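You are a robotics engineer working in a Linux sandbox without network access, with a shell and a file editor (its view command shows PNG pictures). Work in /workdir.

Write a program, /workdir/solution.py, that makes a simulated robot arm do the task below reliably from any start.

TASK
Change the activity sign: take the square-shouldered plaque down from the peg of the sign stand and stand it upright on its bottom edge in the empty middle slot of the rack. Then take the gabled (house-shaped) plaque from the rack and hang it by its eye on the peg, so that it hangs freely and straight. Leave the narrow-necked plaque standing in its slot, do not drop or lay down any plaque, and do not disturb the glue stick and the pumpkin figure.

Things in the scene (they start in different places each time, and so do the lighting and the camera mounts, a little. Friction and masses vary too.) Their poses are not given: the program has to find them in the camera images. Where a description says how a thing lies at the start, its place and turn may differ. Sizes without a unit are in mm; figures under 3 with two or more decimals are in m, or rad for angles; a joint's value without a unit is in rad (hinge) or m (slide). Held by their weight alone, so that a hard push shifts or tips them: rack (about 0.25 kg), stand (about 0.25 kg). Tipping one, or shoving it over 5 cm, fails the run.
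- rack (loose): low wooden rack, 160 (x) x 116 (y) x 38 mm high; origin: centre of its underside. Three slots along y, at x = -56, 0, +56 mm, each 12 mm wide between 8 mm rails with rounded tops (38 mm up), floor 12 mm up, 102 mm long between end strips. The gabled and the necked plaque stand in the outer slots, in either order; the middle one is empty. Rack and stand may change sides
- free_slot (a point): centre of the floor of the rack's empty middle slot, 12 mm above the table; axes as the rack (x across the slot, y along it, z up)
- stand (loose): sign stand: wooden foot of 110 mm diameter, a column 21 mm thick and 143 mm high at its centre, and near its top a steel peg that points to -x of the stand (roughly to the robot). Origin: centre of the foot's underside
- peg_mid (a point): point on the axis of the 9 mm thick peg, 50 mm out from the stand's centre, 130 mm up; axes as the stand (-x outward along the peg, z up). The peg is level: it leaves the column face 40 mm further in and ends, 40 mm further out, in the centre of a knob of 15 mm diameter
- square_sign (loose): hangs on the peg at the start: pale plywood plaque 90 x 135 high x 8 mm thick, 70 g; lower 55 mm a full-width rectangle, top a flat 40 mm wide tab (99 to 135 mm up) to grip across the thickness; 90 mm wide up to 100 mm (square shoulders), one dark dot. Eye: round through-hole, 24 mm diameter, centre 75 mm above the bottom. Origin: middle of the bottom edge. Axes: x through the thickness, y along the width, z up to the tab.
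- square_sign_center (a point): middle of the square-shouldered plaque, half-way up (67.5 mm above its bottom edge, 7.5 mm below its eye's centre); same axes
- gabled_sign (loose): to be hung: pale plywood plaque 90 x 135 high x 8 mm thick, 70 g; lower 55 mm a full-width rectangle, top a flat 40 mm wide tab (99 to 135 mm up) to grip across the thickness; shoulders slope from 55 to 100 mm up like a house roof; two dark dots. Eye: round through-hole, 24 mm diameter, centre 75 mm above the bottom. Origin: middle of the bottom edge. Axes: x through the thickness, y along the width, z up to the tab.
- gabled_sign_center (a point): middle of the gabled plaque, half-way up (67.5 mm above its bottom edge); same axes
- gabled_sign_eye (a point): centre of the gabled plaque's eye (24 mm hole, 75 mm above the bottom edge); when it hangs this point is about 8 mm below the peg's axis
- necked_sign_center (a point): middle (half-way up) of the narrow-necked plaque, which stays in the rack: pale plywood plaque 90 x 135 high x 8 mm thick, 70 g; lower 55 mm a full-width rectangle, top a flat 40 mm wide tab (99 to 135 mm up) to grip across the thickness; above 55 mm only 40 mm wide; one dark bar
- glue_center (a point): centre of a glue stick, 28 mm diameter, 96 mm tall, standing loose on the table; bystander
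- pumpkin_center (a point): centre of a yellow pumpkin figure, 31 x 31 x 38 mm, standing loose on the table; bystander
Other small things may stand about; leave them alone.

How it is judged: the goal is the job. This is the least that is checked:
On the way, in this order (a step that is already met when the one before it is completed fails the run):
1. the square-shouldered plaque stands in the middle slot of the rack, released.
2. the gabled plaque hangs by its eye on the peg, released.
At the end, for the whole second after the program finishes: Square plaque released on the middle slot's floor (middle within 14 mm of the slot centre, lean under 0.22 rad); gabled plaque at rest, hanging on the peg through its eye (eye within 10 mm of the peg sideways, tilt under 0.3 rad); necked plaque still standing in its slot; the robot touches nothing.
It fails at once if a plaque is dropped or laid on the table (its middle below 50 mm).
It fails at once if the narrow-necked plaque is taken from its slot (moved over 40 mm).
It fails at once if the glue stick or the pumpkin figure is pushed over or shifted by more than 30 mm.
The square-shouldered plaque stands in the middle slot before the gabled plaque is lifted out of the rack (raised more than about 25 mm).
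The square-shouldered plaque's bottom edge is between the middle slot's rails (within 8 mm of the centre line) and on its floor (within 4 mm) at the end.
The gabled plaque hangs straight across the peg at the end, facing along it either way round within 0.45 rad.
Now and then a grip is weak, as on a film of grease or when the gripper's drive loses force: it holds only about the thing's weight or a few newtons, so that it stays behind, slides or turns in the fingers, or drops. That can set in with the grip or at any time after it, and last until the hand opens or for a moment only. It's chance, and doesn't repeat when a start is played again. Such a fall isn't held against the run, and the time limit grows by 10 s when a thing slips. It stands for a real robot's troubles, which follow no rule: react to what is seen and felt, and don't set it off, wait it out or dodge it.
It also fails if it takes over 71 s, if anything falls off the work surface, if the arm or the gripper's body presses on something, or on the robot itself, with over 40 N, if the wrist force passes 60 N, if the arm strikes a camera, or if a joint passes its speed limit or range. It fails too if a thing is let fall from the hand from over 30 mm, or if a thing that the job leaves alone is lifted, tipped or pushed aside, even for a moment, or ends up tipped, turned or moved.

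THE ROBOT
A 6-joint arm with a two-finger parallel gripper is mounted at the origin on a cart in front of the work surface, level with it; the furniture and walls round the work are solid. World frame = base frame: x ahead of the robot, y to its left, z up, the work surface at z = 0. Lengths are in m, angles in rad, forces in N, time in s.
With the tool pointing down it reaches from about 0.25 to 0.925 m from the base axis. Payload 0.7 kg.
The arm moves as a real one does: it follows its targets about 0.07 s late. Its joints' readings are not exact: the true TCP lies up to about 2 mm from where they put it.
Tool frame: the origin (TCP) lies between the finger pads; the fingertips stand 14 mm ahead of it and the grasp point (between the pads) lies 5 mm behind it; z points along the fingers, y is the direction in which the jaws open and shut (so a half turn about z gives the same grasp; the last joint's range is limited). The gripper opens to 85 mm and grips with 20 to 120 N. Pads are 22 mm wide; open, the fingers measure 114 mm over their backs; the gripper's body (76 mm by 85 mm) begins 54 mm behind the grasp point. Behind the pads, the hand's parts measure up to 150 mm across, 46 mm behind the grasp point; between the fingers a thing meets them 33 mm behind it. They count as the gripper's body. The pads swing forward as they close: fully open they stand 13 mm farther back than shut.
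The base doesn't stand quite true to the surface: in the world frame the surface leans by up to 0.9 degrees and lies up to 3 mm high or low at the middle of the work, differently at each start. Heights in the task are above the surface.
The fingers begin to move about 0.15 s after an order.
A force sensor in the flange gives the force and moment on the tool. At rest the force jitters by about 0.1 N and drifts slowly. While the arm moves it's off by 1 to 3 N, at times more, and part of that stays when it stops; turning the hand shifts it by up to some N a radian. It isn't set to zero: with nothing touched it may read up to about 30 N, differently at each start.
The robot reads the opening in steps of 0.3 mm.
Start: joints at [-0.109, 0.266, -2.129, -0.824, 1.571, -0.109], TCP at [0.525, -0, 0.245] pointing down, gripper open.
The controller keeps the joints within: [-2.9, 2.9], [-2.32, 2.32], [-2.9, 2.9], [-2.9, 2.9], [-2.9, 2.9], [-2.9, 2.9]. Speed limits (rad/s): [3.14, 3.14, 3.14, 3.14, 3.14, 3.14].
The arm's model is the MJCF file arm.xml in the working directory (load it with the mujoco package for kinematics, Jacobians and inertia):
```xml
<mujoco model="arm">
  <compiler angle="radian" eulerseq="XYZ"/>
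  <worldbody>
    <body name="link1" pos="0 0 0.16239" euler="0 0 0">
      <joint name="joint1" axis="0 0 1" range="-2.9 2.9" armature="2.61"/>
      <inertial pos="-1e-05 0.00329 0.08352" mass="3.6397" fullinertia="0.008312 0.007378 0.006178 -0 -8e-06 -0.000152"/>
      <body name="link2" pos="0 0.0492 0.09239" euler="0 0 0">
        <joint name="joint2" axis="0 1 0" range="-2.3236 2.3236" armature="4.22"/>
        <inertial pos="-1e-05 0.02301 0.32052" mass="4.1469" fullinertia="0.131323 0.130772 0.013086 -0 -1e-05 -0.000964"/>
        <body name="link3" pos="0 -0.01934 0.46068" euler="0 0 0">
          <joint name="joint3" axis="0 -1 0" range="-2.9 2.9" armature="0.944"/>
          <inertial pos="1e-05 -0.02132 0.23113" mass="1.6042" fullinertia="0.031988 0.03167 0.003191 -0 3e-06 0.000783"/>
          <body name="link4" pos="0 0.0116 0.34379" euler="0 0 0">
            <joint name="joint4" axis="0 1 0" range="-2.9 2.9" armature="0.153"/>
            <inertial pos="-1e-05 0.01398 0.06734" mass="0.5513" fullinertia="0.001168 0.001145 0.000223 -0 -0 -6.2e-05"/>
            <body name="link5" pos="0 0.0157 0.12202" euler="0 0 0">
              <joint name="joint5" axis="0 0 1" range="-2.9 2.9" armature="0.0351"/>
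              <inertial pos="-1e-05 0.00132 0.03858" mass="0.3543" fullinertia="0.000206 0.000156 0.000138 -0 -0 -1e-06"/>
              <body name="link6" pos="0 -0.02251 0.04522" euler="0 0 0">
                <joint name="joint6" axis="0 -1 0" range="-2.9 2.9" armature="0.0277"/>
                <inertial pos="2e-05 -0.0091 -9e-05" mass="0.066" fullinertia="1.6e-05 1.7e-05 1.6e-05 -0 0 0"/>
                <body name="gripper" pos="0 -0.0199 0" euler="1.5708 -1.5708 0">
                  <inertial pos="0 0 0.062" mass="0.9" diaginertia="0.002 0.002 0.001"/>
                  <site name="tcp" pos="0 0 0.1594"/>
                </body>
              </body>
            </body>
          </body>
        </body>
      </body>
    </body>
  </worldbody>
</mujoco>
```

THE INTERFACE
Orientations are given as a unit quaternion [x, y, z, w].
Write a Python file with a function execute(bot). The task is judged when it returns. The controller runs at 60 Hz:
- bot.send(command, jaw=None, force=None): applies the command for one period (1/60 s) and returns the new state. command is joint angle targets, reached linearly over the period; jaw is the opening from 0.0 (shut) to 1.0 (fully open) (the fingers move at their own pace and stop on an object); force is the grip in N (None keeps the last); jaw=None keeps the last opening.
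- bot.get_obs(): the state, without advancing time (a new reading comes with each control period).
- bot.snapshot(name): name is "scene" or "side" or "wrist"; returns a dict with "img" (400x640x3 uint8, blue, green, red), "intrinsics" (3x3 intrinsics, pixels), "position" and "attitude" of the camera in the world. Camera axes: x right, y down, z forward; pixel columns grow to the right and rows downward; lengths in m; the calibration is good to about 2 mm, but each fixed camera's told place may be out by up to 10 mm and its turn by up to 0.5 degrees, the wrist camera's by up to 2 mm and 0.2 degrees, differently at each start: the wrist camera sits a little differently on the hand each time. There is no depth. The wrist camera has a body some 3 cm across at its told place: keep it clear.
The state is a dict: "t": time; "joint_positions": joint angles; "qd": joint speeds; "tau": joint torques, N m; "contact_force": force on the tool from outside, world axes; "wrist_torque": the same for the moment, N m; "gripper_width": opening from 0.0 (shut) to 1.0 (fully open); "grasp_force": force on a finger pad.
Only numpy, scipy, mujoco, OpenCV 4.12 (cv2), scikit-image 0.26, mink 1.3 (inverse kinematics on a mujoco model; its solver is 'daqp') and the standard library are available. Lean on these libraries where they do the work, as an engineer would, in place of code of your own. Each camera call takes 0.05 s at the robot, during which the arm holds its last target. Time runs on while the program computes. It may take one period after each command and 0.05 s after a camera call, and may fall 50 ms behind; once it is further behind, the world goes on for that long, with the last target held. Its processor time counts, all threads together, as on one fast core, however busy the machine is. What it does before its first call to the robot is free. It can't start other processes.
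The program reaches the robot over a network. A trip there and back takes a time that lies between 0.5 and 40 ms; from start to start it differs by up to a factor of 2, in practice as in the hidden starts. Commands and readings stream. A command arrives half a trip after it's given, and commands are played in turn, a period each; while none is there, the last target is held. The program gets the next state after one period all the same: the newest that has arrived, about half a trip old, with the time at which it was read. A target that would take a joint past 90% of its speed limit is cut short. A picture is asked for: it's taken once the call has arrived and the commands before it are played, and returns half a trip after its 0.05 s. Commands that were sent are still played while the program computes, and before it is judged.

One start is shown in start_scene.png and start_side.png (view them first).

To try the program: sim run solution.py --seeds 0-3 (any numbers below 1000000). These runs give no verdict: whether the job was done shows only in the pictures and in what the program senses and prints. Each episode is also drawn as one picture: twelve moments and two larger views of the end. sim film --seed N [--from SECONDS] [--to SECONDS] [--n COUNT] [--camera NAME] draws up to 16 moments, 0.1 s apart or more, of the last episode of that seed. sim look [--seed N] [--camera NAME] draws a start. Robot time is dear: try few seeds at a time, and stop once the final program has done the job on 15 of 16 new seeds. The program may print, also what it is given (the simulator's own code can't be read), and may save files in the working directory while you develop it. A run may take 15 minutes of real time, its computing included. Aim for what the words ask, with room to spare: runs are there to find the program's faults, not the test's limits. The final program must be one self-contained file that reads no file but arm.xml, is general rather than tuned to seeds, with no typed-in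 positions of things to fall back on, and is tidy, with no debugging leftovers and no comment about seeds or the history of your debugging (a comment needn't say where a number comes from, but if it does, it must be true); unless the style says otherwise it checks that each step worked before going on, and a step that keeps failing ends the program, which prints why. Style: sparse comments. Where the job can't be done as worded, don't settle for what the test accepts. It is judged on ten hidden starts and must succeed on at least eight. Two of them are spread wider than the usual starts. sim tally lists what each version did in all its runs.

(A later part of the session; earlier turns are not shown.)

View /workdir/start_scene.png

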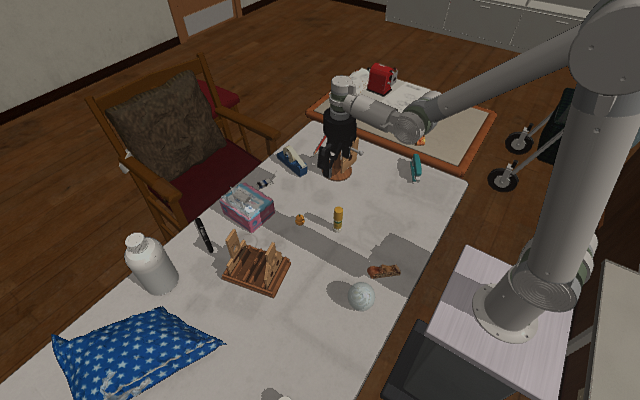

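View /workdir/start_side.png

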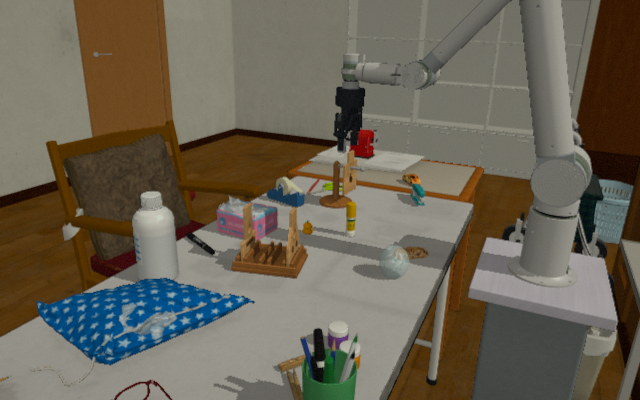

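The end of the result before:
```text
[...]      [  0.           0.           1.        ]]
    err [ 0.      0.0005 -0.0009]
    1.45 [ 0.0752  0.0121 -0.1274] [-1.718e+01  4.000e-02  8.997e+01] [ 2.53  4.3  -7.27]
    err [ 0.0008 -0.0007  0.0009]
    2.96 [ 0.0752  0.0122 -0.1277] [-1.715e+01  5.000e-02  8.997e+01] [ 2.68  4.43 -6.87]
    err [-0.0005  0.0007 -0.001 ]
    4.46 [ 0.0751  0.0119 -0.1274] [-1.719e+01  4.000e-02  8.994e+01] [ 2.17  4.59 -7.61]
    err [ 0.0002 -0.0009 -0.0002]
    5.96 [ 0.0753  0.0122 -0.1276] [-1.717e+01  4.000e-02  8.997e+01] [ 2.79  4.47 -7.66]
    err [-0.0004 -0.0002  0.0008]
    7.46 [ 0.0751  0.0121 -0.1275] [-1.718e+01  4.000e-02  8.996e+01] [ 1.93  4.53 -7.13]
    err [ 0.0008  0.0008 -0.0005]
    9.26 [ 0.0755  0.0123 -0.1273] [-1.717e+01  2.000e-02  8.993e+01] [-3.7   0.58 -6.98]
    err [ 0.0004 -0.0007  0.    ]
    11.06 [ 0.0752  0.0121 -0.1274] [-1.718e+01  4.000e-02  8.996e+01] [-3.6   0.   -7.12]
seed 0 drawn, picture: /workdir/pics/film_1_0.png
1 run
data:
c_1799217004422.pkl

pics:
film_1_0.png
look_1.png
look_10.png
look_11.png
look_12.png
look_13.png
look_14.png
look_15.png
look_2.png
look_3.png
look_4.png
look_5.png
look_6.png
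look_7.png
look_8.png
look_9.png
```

```bash
cd /workdir; cat > mont.py <<'E'
import cv2,numpy as np
def mont(ims,fn,c=2):
    ims=list(ims)
    while len(ims)%c: ims.append(np.zeros_like(ims[0]))
    cv2.imwrite(fn,np.vstack([np.hstack(ims[i:i+c]) for i in range(0,len(ims),c)]))
E
python -c "
import pickle,glob
from mont import *
o=pickle.load(open(glob.glob('data/c_*')[0],'rb'))
mont([s['img'] for s in o[2:]],'m1.png')
"
```

View /workdir/m1.png

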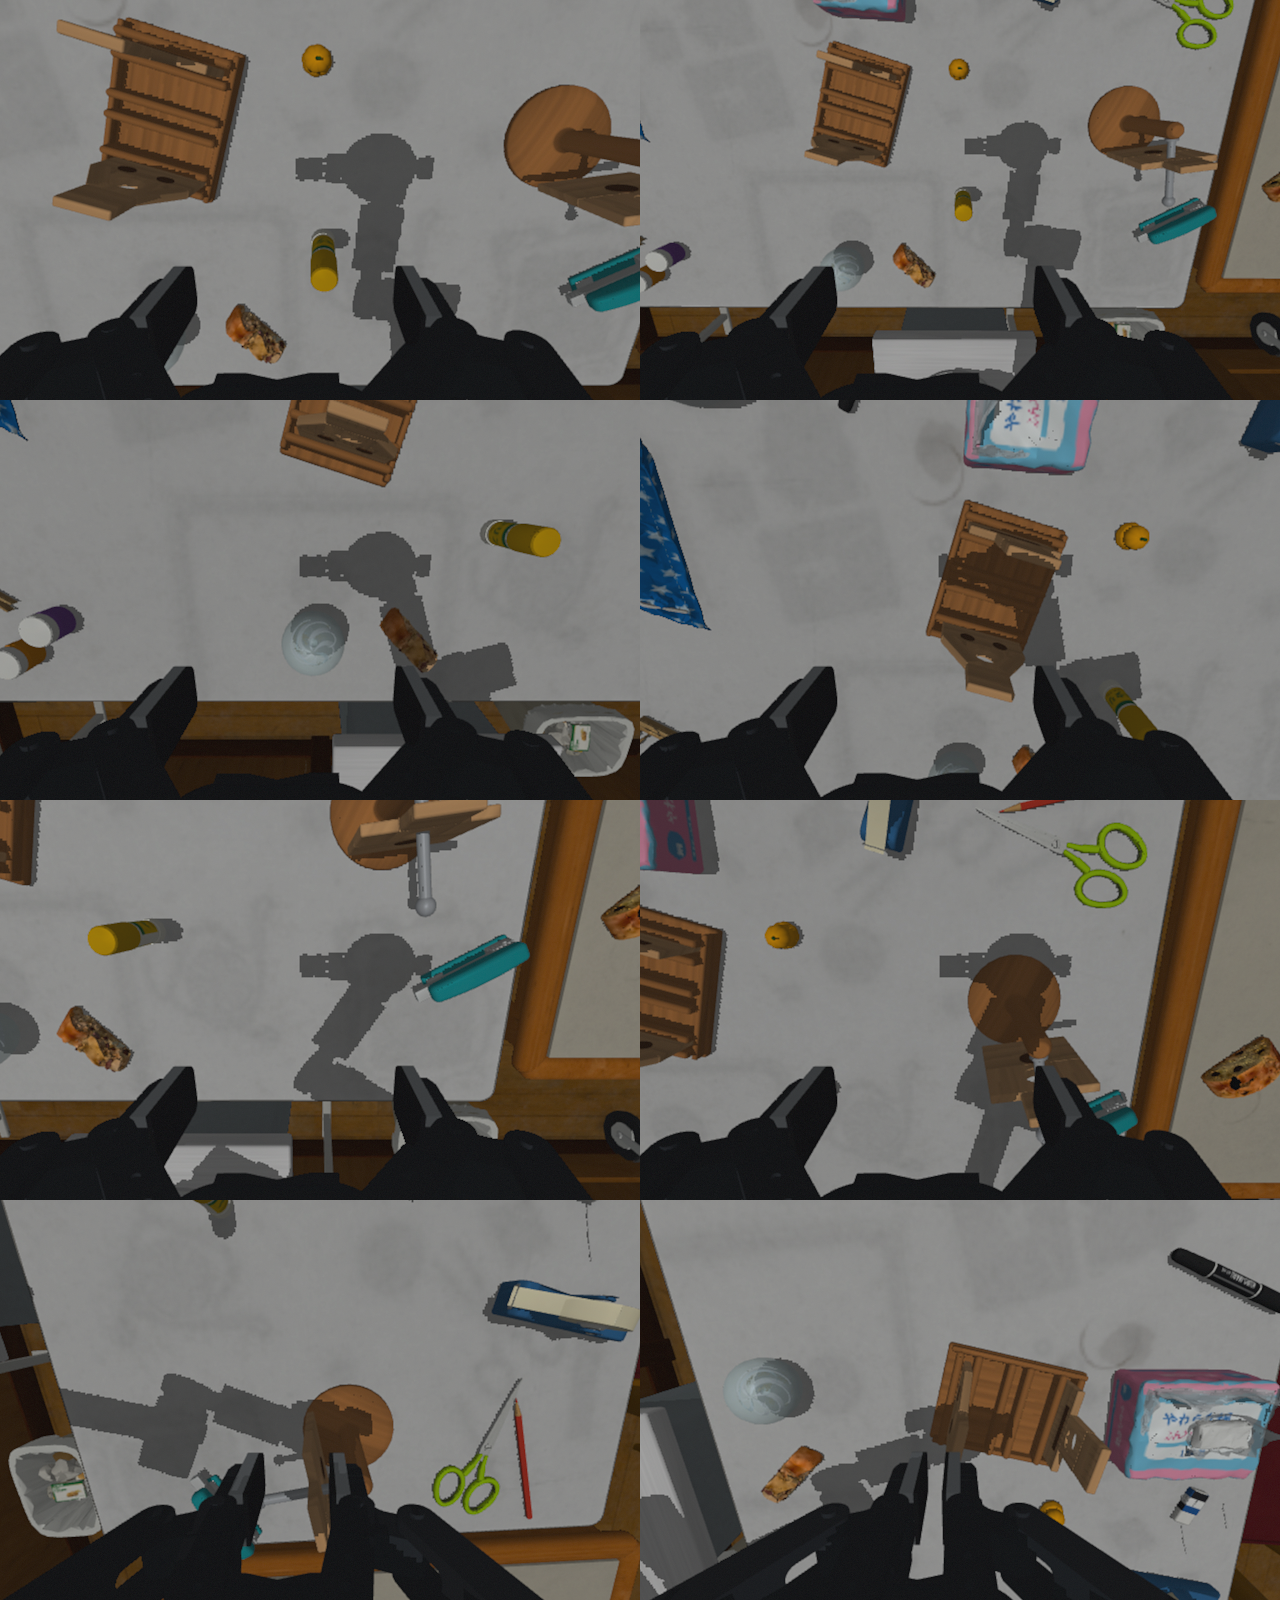

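```bash
cd /workdir; python -c "
import pickle,glob
from mont import *
o=pickle.load(open(glob.glob('data/c_*')[0],'rb'))
def z(i,x,y,w=213,h=200): return cv2.resize(cv2.convertScaleAbs(o[i]['img'][y:y+h,x:x+w],alpha=1.5),None,fx=4,fy=4,interpolation=cv2.INTER_CUBIC)
mont([z(2,45,15),z(9,280,120),z(6,310,0),z(3,420,50)],'m1.png')
ims=[]
for i in (8,11,13,15):
    im=cv2.imread(f'pics/look_{i}.png').astype(np.float32)+3
    b,g,r=cv2.split(im)
    ims+= [np.clip((r-b)/(r+b)*400+30,0,255).astype(np.uint8),np.clip((r-g)/(r+g)*800+30,0,255).astype(np.uint8)]
mont(ims,'m2.png')
"
```

View /workdir/m1.png

View /workdir/m2.png

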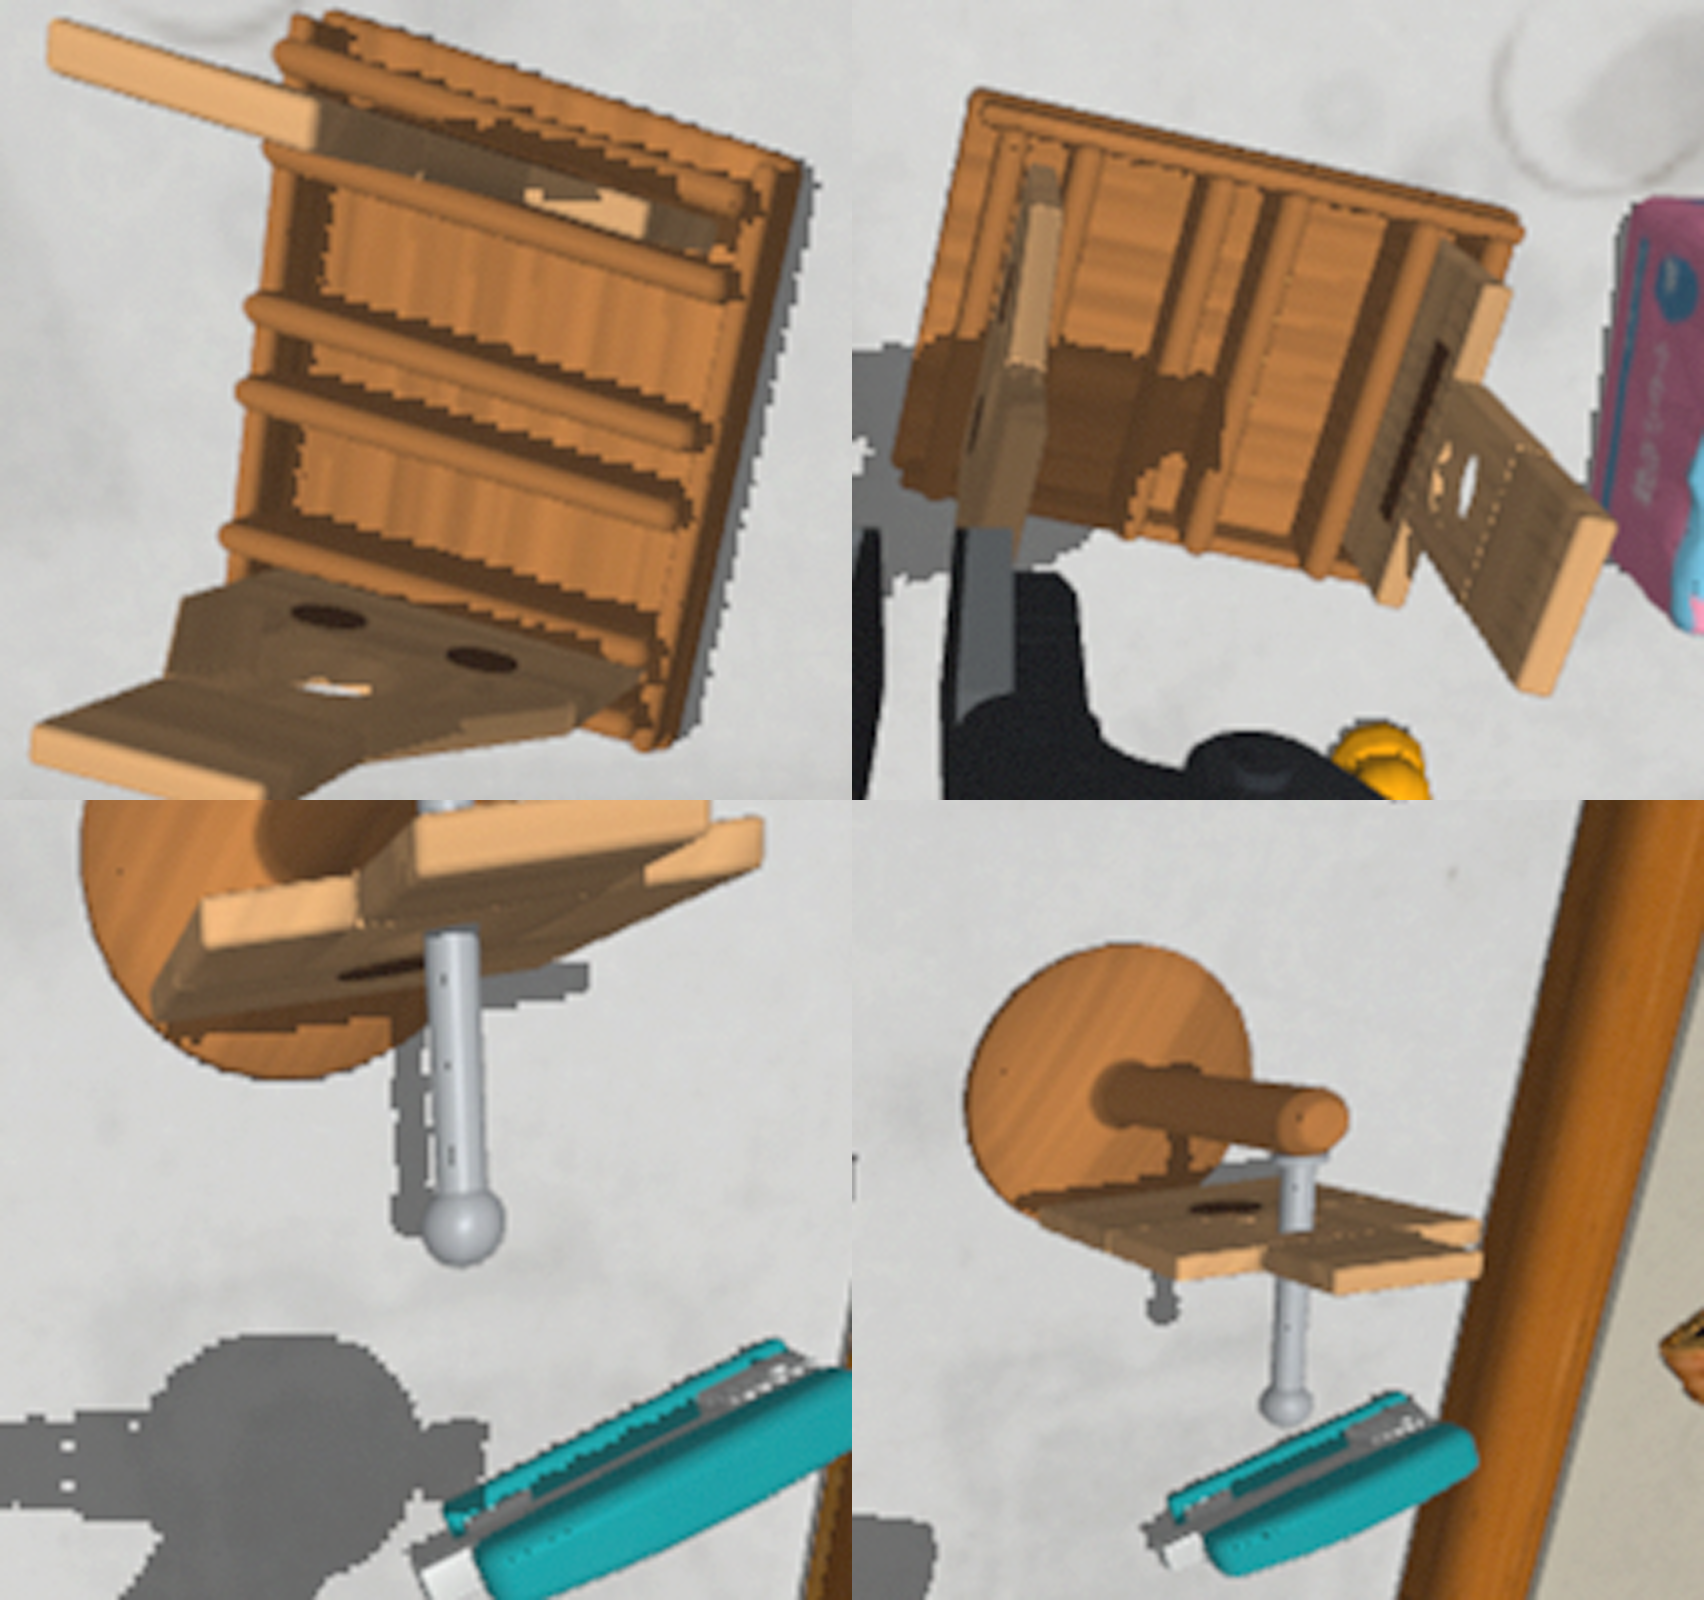

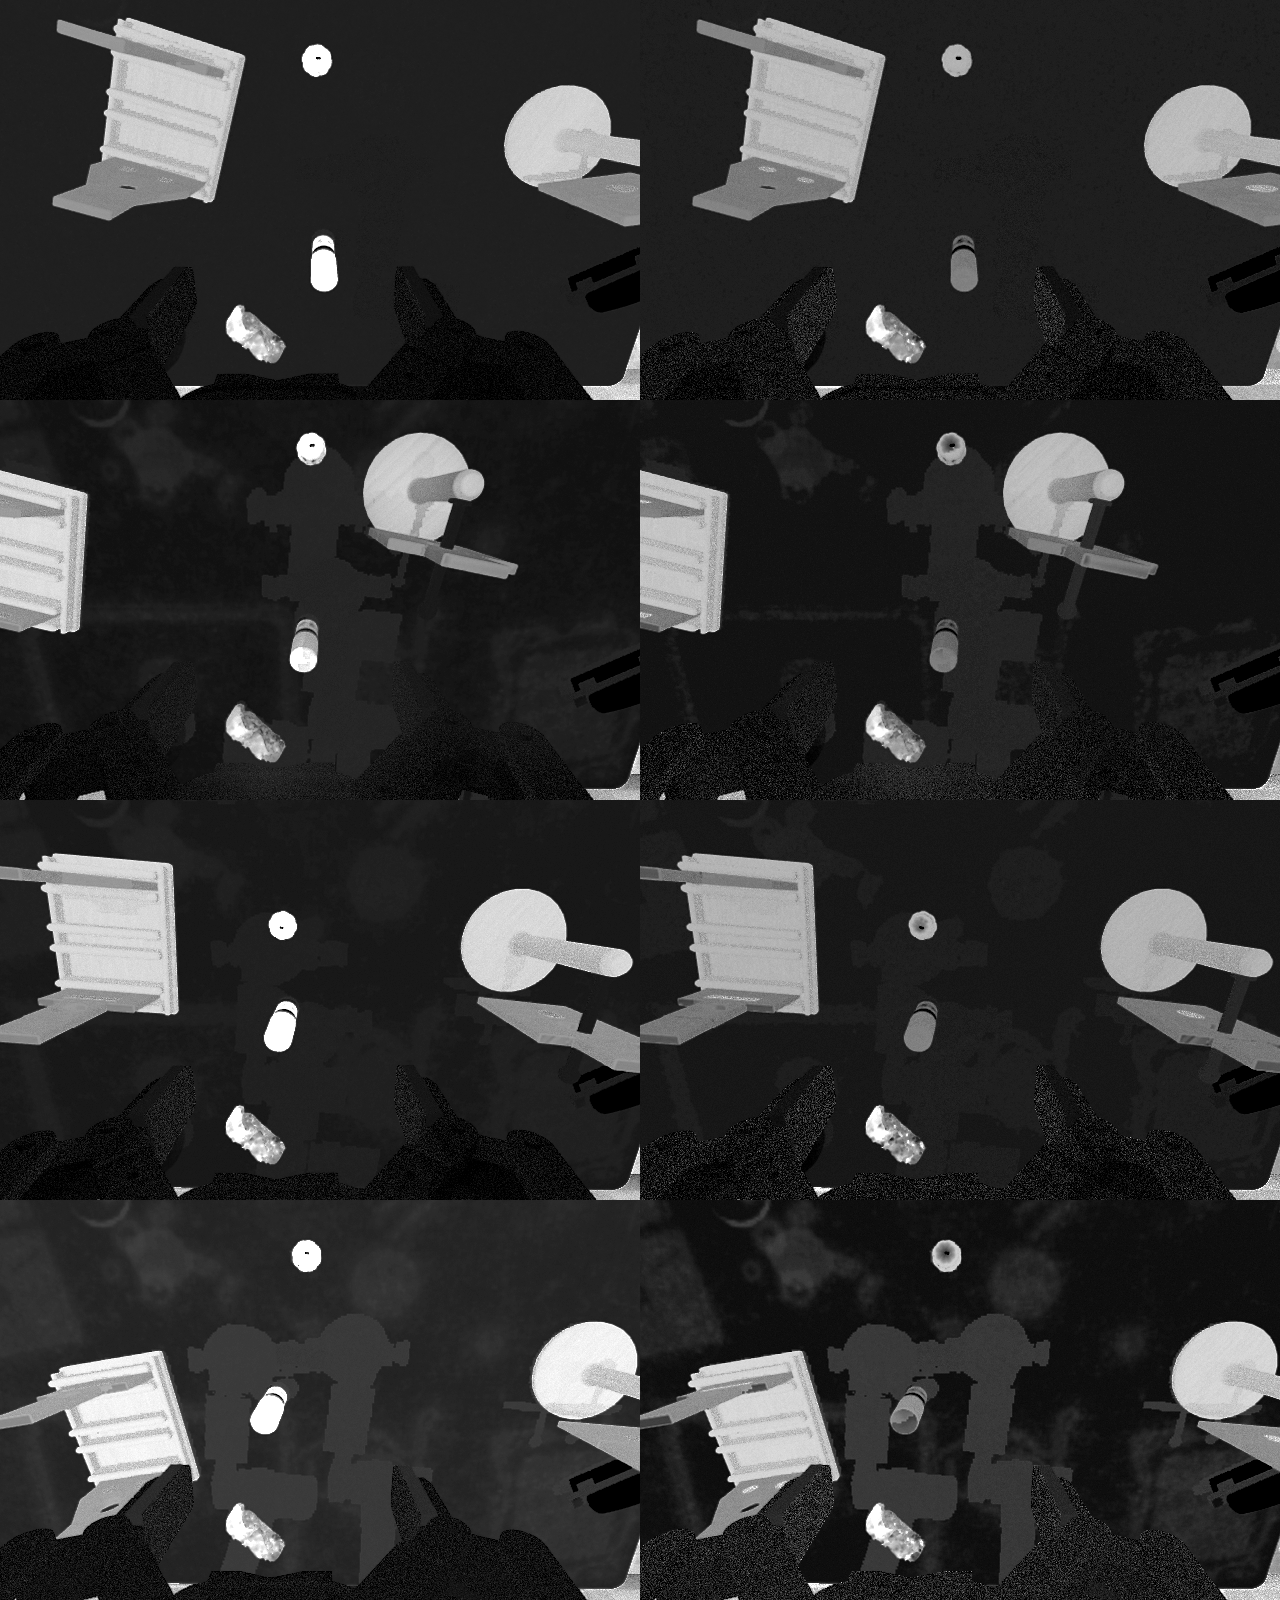

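```bash
cd /workdir; cat > vision.py <<'E'
import cv2
import mujoco
import numpy as np
from scipy.ndimage import map_coordinates
from scipy.spatial.transform import Rotation

cv2.setNumThreads(1)
MM = 1e-3
FREE = 1e3
TABLE, PLAQUE, WOOD, STEEL, HAND = range(5)


def pose(xyz=(0, 0, 0), rotvec=(0, 0, 0)):
    T = np.eye(4)
    T[:3, :3] = cv2.Rodrigues(np.array(rotvec, float))[0]
    T[:3, 3] = xyz
    return T


def apply(T, points):
    return points @ T[:3, :3].T + T[:3, 3]


inv = np.linalg.inv


def box(x, y, z):
    return np.array([(a, b, c) for a in x for b in y for c in z], float)


def lathe(profile, axis=2, n=32):
    turn = np.linspace(0, 2 * np.pi, n, endpoint=False)
    points = np.array([(r * np.cos(a), r * np.sin(a), h) for r, h in profile for a in turn])
    return np.roll(points, axis + 1, axis=1)


def board(*rows):
    return np.vstack([box((-4, 4), (-half, half), (z,)) for half, z in rows])


def rail(x):
    arc = np.linspace(0, np.pi, 7)
    top = [(x + 4 * np.cos(a), y * (51 + 4 * np.sin(a) * 0.7), 34 + 4 * np.sin(a)) for a in arc for y in (-1, 1)]
    return np.vstack([top, box((x - 4, x + 4), (-51, 51), (12,))])


def make_shapes(foot=12, strip=(51,57,24,78), cap=(138,7)):
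    tab = board((20, 55), (20, 135))
    ball = [(7.5 * np.sin(a), -90 + 7.5 * np.cos(a)) for a in np.linspace(0.2, np.pi - 0.2, 8)]
    finger = np.vstack([box((-13, 13), (-1, 11), (16,)), box((-15, 15), (-1, 20), (-24,))])
    link = np.vstack([box((-21, 21), (2, 32), (-20,)), box((-21, 21), (2, 75), (-60,))])
    shapes = {
        "square": [(PLAQUE, board((45, 0), (45, 100))), (PLAQUE, tab)],
        "gabled": [(PLAQUE, board((45, 0), (45, 55), (20, 100))), (PLAQUE, tab)],
        "necked": [(PLAQUE, board((45, 0), (45, 55))), (PLAQUE, tab)],
        "rack": [(WOOD, box((-80, 80), (-58, 58), (0, 12)))]
        + [(WOOD, box((-strip[3], strip[3]), (s * strip[0], s * strip[1]), (12, strip[2]))) for s in (-1, 1)]
        + [(WOOD, rail(x)) for x in (-66, -46, -10, 10, 46, 66)],
        "stand": [(WOOD, lathe([(55, 0), (55, foot)], n=48)),
                  (WOOD, lathe([(10.5, foot), (10.5, cap[0]), (cap[1], 143)], n=24)),
                  (STEEL, lathe([(4.5, -14), (4.5, -85)], axis=0, n=24) + (0, 0, 130)),
                  (STEEL, lathe(ball, axis=0, n=24) + (0, 0, 130))],
        "left": [(HAND, finger), (HAND, link)],
        "right": [(HAND, finger * (1, -1, 1)), (HAND, link * (1, -1, 1))],
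        "palm": [(HAND, box((-40, 40), (-45, 45), (-56, -100)))],
    }
    return {name: [(kind, points * MM) for kind, points in pieces] for name, pieces in shapes.items()}


class Frame:
    """A pose relative to a parent: a nominal value plus an estimated offset with a Gaussian prior."""

    def __init__(self, parent, nominal, sigma):
        self.parent, self.nominal = parent, nominal
        self.sigma = np.array(sigma, float)
        self.offset = np.zeros(6)

    def base(self):
        return self.nominal if self.parent is None else self.parent.pose() @ self.nominal

    def pose(self):
        return self.base() @ pose(self.offset[:3], self.offset[3:])

    def chain(self):
        return [self] + (self.parent.chain() if self.parent else [])


class View:
    def __init__(self, shot, mount, gap):
        self.image = shot["img"]
        camera = pose(shot["position"], Rotation.from_quat(shot["attitude"]).as_rotvec())
        self.K, self.mount = np.array(shot["intrinsics"]), mount
        self.hand = Frame(None, camera @ inv(mount), [0.4 * MM] * 3 + [0.002] * 3)
        blue, _, red = cv2.split(self.image.astype(np.float32) + 2)
        blue *= np.median(red[::8, ::8] / blue[::8, ::8])
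        self.colour = cv2.merge([red, blue])
        self.gripper = {"left": pose((0, gap / 2, 0)), "right": pose((0, -gap / 2, 0)), "palm": np.eye(4)}
        self.things = {}

    def camera(self):
        return self.hand.pose() @ self.mount

    def project(self, points):
        pixels = apply(inv(self.camera()), points) @ self.K.T
        return pixels[:, :2] / np.maximum(pixels[:, 2:], 1e-3)

    def sample(self, pixels):
        pixels = pixels.astype(np.float32)
        return cv2.remap(self.colour, pixels[..., 0], pixels[..., 1], cv2.INTER_LINEAR, borderValue=(1, 1))


def warmth(colour):
    return np.log(colour[..., 0] / colour[..., 1])


WARMTH = np.array([(-0.6, 0.3), (0.25, 0.85), (0.6, 1.4), (-0.3, 0.3)])
LEVEL = np.array([0, 0.58, 1.0, 0])


class Fitter:
    """Fits the outlines of convex pieces to colour edges in several views at once."""

    def __init__(self, **kw):
        self.shapes = make_shapes(**kw)
        spec = mujoco.MjSpec()
        kinds = []
        for name, pieces in self.shapes.items():
            body = spec.worldbody.add_body(name=name, mocap=True)
            for kind, points in pieces:
                mesh = spec.add_mesh(name=f"piece{len(kinds)}", uservert=points.ravel())
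                body.add_geom(type=mujoco.mjtGeom.mjGEOM_MESH, meshname=mesh.name)
                kinds.append(kind)
        self.model = spec.compile()
        self.data = mujoco.MjData(self.model)
        self.kinds = np.array(kinds + [TABLE])

    def cast(self, view, pixels):
        hand, camera = view.hand.pose(), view.camera()
        poses = {name: hand @ T for name, T in view.gripper.items()}
        poses.update({name: frame.pose() for name, frame in view.things.items()})
        for i, name in enumerate(self.shapes):
            T = poses.get(name, pose((0, 0, 10)))
            self.data.mocap_pos[i] = T[:3, 3]
            mujoco.mju_mat2Quat(self.data.mocap_quat[i], T[:3, :3].ravel())
        mujoco.mj_kinematics(self.model, self.data)
        mujoco.mj_comPos(self.model, self.data)
        rays = np.c_[pixels, np.ones(len(pixels))] @ (camera[:3, :3] @ inv(view.K)).T
        rays /= np.linalg.norm(rays, axis=1, keepdims=True)
        hit, distance = np.zeros(len(rays), np.int32), np.zeros(len(rays))
        mujoco.mj_multiRay(self.model, self.data, camera[:3, 3].copy(), rays.ravel(), None, 1, -1,
                           hit, distance, None, len(rays), 5.0)
        return self.kinds[hit], np.where(hit < 0, np.inf, distance)

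    def outline(self, view, names, spacing=5):
        """Visible outline points: owner, point in its frame, outward normal, material inside and outside."""
        found = []
        for owner, name in enumerate(names):
            if name not in view.things:
                continue
            T = view.things[name].pose()
            for kind, points in self.shapes[name]:
                flat = view.project(apply(T, points))
                a = cv2.convexHull(flat.astype(np.float32), returnPoints=False).ravel()
                b = np.roll(a, -1)
                step = flat[b] - flat[a]
                length = np.linalg.norm(step, axis=1) + 1e-9
                ends = np.cumsum(length)
                s = np.arange(spacing / 2, min(ends[-1], 3000), spacing)
                k = np.searchsorted(ends, s)
                back = ((ends[k] - s) / length[k])[:, None]
                local = points[b[k]] * (1 - back) + points[a[k]] * back
                normal = step[k, ::-1] * (1, -1) / length[k, None]
                found.append((np.full(len(k), owner), local, apply(T, local), normal, np.full(len(k), kind)))
        owner, local, world, normal, inside = map(np.concatenate, zip(*found))
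        pixels = view.project(world)
        keep = np.all((pixels > 4) & (pixels < np.array(view.image.shape[1::-1]) - 5), axis=1)
        if keep.any():
            outside, distance = self.cast(view, pixels[keep] + 2 * normal[keep])
            depth = np.linalg.norm(world[keep] - view.camera()[:3, 3], axis=1)
            good = (distance > depth) & (outside != HAND)
            good &= LEVEL[np.minimum(outside, STEEL)] != LEVEL[inside[keep]]
            keep[keep] = good
            outside = outside[good]
        else:
            outside = inside[keep]
        return owner[keep], local[keep], normal[keep], inside[keep], outside

    @staticmethod
    def edges(view, pixels, normal, inside, outside, reach):
        """Signed distance along each normal to the nearest matching edge (NaN if there is none)."""
        s = np.arange(-reach - 2, reach + 2.1, 0.5)
        colour = view.sample(pixels[:, None] + s[:, None] * normal[:, None])
        level = warmth(colour)
        near, far = level[:, :-8], level[:, 8:]
        sign = np.sign(LEVEL[inside] - LEVEL[outside])[:, None]
        valid = (near > WARMTH[inside, :1]) & (near < WARMTH[inside, 1:]) & (sign * (near - far) > 0.18)
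        valid &= (far < WARMTH[outside, 1:]) & ((far > WARMTH[outside, :1]) | (outside == TABLE)[:, None])
        slope = sign * (level[:, 2:-6] - level[:, 6:-2]) * valid
        k = np.argmax(slope / (1 + (s[4:-4] / reach) ** 2), axis=1)
        rows = np.arange(len(k))
        window = colour[rows[:, None], k[:, None] + np.arange(9)]
        # Cancelling the far side's hue leaves a signal proportional to coverage, shadowed or not.
        cover = window[..., 0] - window[..., 1] * (window[:, -1:, 0] / window[:, -1:, 1])
        cover = np.clip(cover / (cover[:, :2].mean(1, keepdims=True) + 1e-6), 0, 1)
        where = s[k] + 0.5 * cover.sum(1) - 0.25
        return np.where(slope[rows, k] > 0.08, where, np.nan)

    def fit(self, views, names, reaches=(10, 6, 3, 3), fixed=()):
        """Refines the frames of the named things; returns the share of each outline that was found."""
        frames = [f for v in views for n in names if n in v.things for f in v.things[n].chain()]
        frames = [f for f in dict.fromkeys(frames + [v.hand for v in views]) if f not in fixed]
        column = {f: slice(6 * i, 6 * i + 6) for i, f in enumerate(frames)}
        prior = 1 / np.concatenate([f.sigma for f in frames]) ** 2
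        for reach in reaches:
            matches, seen, hits = [], np.zeros(len(names)), np.zeros(len(names))
            self.debug = []
            for view in views:
                owner, local, normal, inside, outside = self.outline(view, names)
                if not len(owner):
                    continue
                pixels = np.zeros((len(owner), 2))
                for i in np.unique(owner):
                    pixels[owner == i] = view.project(apply(view.things[names[i]].pose(), local[owner == i]))
                shift = self.edges(view, pixels, normal, inside, outside, reach)
                self.debug.append((view, pixels, normal, shift, owner, local))
                np.add.at(seen, owner, 1)
                np.add.at(hits, owner, np.abs(shift) < 1.2)
                for i in np.unique(owner[np.isfinite(shift)]):
                    m = (owner == i) & np.isfinite(shift)
                    matches.append((view, view.things[names[i]], local[m], normal[m],
                                    pixels[m] + shift[m, None] * normal[m]))
            for scale in (reach / 2, reach / 4, reach / 6):
                H = np.diag(prior)
                g = -prior * np.concatenate([f.offset for f in frames])
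                for view, thing, local, normal, target in matches:
                    J, error = self.linearise(view, thing, local, normal, target, column)
                    weight = 0.5 / (1 + (error / scale) ** 2) ** 2
                    H += J.T @ (weight[:, None] * J)
                    g += J.T @ (weight * error)
                step = np.linalg.solve(H, g)
                for f in frames:
                    f.offset += step[column[f]]
        self.cov = {f: np.sqrt(np.diag(inv(H)))[column[f]] for f in frames}
        return dict(zip(names, hits / np.maximum(seen, 20)))

    @staticmethod
    def linearise(view, thing, local, normal, target, column):
        camera = view.camera()
        world = apply(thing.pose(), local)
        P = view.K @ camera[:3, :3].T
        h = (world - camera[:3, 3]) @ P.T
        pixels = h[:, :2] / h[:, 2:]
        gradient = (normal @ P[:2] - np.sum(normal * pixels, 1)[:, None] * P[2]) / h[:, 2:]
        J = np.zeros((len(world), 6 * len(column)))
        for sign, frame in [(1, f) for f in thing.chain()] + [(-1, view.hand)]:
            if frame in column:
                axes = frame.base()[:3, :3]
                moment = np.cross(world - frame.pose()[:3, 3], gradient)
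                J[:, column[frame]] += sign * np.c_[gradient @ axes, moment @ axes]
        return J, np.sum(normal * (target - pixels), 1)


def locate(view, cell=4 * MM):
    """Rough poses of the rack and the stand's foot from a plan view of the table."""
    x, y = np.meshgrid(np.arange(0.2, 0.95, cell), np.arange(-0.55, 0.55, cell), indexing="ij")
    pixels = view.project(np.c_[x.ravel(), y.ravel(), np.full(x.size, 0.012)]).reshape(*x.shape, 2)
    level = warmth(view.sample(pixels))
    wood = ((level > 0.72) & (level < 1.3)).astype(np.float32)
    pale = ((level > 0.3) & (level <= 0.72)).astype(np.float32)
    u, v = np.mgrid[-32:33, -32:33] * cell

    def best(distance):
        inner, ring = distance < 0, (distance > 4 * MM) & (distance < 22 * MM)
        score = cv2.filter2D(wood + 0.6 * pale, -1, inner / inner.sum(), borderType=cv2.BORDER_CONSTANT)
        score -= cv2.filter2D(wood + 0.3 * pale, -1, 1.5 * ring / ring.sum(), borderType=cv2.BORDER_CONSTANT)
        k = np.argmax(score)
        return score.flat[k], x.flat[k], y.flat[k]

    racks = [best(np.maximum(abs(u * np.cos(a) + v * np.sin(a)) - 0.08, abs(v * np.cos(a) - u * np.sin(a)) - 0.058)) + (a,)
             for a in np.radians(np.arange(-90, 90, 6))]
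    rack = max(racks)
    wood[np.hypot(x - rack[1], y - rack[2]) < 0.09] = 0
    return rack, best(np.hypot(u, v) - 0.055)
E
cat > dbg.py <<'E'
from vision import *
from mont import mont
def draw(F,z=2):
    out=[]
    for view,px,n,sh,owner,local in F.debug:
        im=cv2.resize(cv2.convertScaleAbs(view.image,alpha=1.4),None,fx=z,fy=z,interpolation=cv2.INTER_CUBIC)
        for p,nn,s in zip(px,n,sh):
            a=tuple(np.round(((p+.5)*z-.5)*16).astype(int))
            cv2.circle(im,a,20,(0,0,255) if np.isnan(s) else (0,255,0) if abs(s)<.6 else (255,0,0) if s>0 else (255,0,255),-1,cv2.LINE_AA,4)
        c=((px.min(0)+px.max(0))/2*z).astype(int); w,h=min(300*z,900),min(260*z,780)
        x=np.clip(c[0]-w//2,0,640*z-w); y=np.clip(c[1]-h//2,0,400*z-h)
        out.append(im[y:y+h,x:x+w])
    return out
E
cat > t1.py <<'E'
from dbg import *
import pickle,glob,time,collect
np.set_printoptions(precision=4,suppress=True,linewidth=150)
o=pickle.load(open(glob.glob('data/c_*')[0],'rb'))[2:]
p,R=collect.fk(o[0]['obs']['joint_positions']); H=np.eye(4);H[:3,:3]=R;H[:3,3]=p
mount=inv(H)@pose(o[0]['position'],Rotation.from_quat(o[0]['attitude']).as_rotvec())
V=[View(s,mount,s['obs']['gripper_width']*.085) for s in o]
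t=time.time(); r,s=locate(V[1]); print(r,s,time.time()-t)
F=Fitter()
table=Frame(None,pose((.52,0,0)),[1e-6,1e-6,.003,.01,.01,1e-6])
lo=[.05,.05,1e-5,1e-5,1e-5,1]
rack=Frame(table,pose((r[1]-.52,r[2],0),(0,0,r[3])),lo)
stand=Frame(table,pose((s[1]-.52,s[2],0),(0,0,0)),lo)
sl=[.002,.006,.0003,.003,.08,.03]
th=dict(rack=rack,stand=stand,gabled=Frame(rack,pose((-.056,0,.012)),sl),necked=Frame(rack,pose((.056,0,.012)),sl))
eye=Frame(stand,pose((-.05,0,.1225)),[.02,.002,.0005,.05,.05,.2])
th['square']=Frame(eye,pose((0,0,-.075)),[1e-6]*6)
for v in V: v.things=th
t=time.time(); print(F.fit(V,list(th),(12,12,8,6,3,3,3)),time.time()-t)
for k,f in list(th.items())+[('table',table),('eye',eye)]: print(k,f.offset,F.cov[f])
for v in V: print(v.hand.offset)
mont(draw(F),'m1.png',3)
E
python -c "import mujoco;print(mujoco.__version__, mujoco.mj_multiRay.__doc__)"; python t1.py
```

```text
3.10.0 mj_multiRay(m: mujoco._structs.MjModel, d: mujoco._structs.MjData, pnt: typing.Annotated[numpy.typing.NDArray[numpy.float64], "[3, 1]"], vec: typing.Annotated[numpy.typing.NDArray[numpy.float64], "[m, 1]"], geomgroup: typing.Annotated[numpy.typing.NDArray[numpy.uint8], "[6, 1]"] | None, flg_static: bool, bodyexclude: typing.SupportsInt | typing.SupportsIndex, geomid: typing.Annotated[numpy.typing.NDArray[numpy.int32], "[m, 1]", "flags.writeable"], dist: typing.Annotated[numpy.typing.NDArray[numpy.float64], "[m, 1]", "flags.writeable"], normal: typing.Annotated[numpy.typing.NDArray[numpy.float64], "[m, 1]", "flags.writeable"] | None, nray: typing.SupportsInt | typing.SupportsIndex, cutoff: typing.SupportsFloat | typing.SupportsIndex) -> None

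Intersect multiple rays emanating from a single point, compute normals if given. Similar semantics to mj_ray, but vec, normal and dist are arrays. Geoms further than cutoff are ignored.

(np.float32(0.8738926), np.float64(0.5800000000000003), np.float64(0.14200000000000057), np.float64(-0.3141592653589793)) (np.float32(0.7919307), np.float64(0.5600000000000003), np.float64(-0.2659999999999998)) 0.127913236618042
{'rack': np.float64(0.8640483383685801), 'stand': np.float64(0.7381974248927039), 'gabled': np.float64(0.9219858156028369), 'necked': np.float64(0.9424083769633508), 'square': np.float64(0.7741935483870968)} 0.38826489448547363
rack [ 0.0019 -0.0004  0.      0.      0.      0.0187] [0.0003 0.0003 0.     0.     0.     0.0027]
stand [-0.0011 -0.0025 -0.     -0.     -0.      0.1174] [0.0004 0.0004 0.     0.     0.     0.0123]
gabled [-0.0001 -0.003  -0.0001  0.0006  0.0029  0.0016] [0.0005 0.0004 0.0003 0.0028 0.0061 0.007 ]
necked [-0.0001  0.0021 -0.      0.0001  0.003   0.0034] [0.0004 0.0006 0.0003 0.0029 0.0051 0.0058]
square [ 0. -0. -0.  0.  0.  0.] [0. 0. 0. 0. 0. 0.]
table [ 0.     -0.      0.001   0.0046 -0.0016 -0.    ] [0.     0.     0.0005 0.0025 0.0038 0.    ]
eye [ 0.0135 -0.0005 -0.0001  0.0044  0.0044  0.0054] [0.0005 0.0006 0.0005 0.009  0.0052 0.0134]
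[ 0.0001  0.0002 -0.0001 -0.0005  0.0014 -0.0004]
[ 0.     -0.     -0.0001  0.0004  0.0008 -0.0001]
[ 0.0003 -0.0002 -0.      0.001   0.0008 -0.001 ]
[ 0.0005  0.0002  0.     -0.0006  0.0026 -0.0007]
[-0.0001 -0.      0.0001 -0.0007 -0.0013 -0.0004]
[-0.      0.0003  0.0001 -0.0025 -0.0001 -0.002 ]
[ 0.     -0.0002  0.      0.0011  0.      0.0003]
[ 0.0004 -0.0006  0.0001  0.0031  0.0025 -0.0002]
```

View /workdir/m1.png

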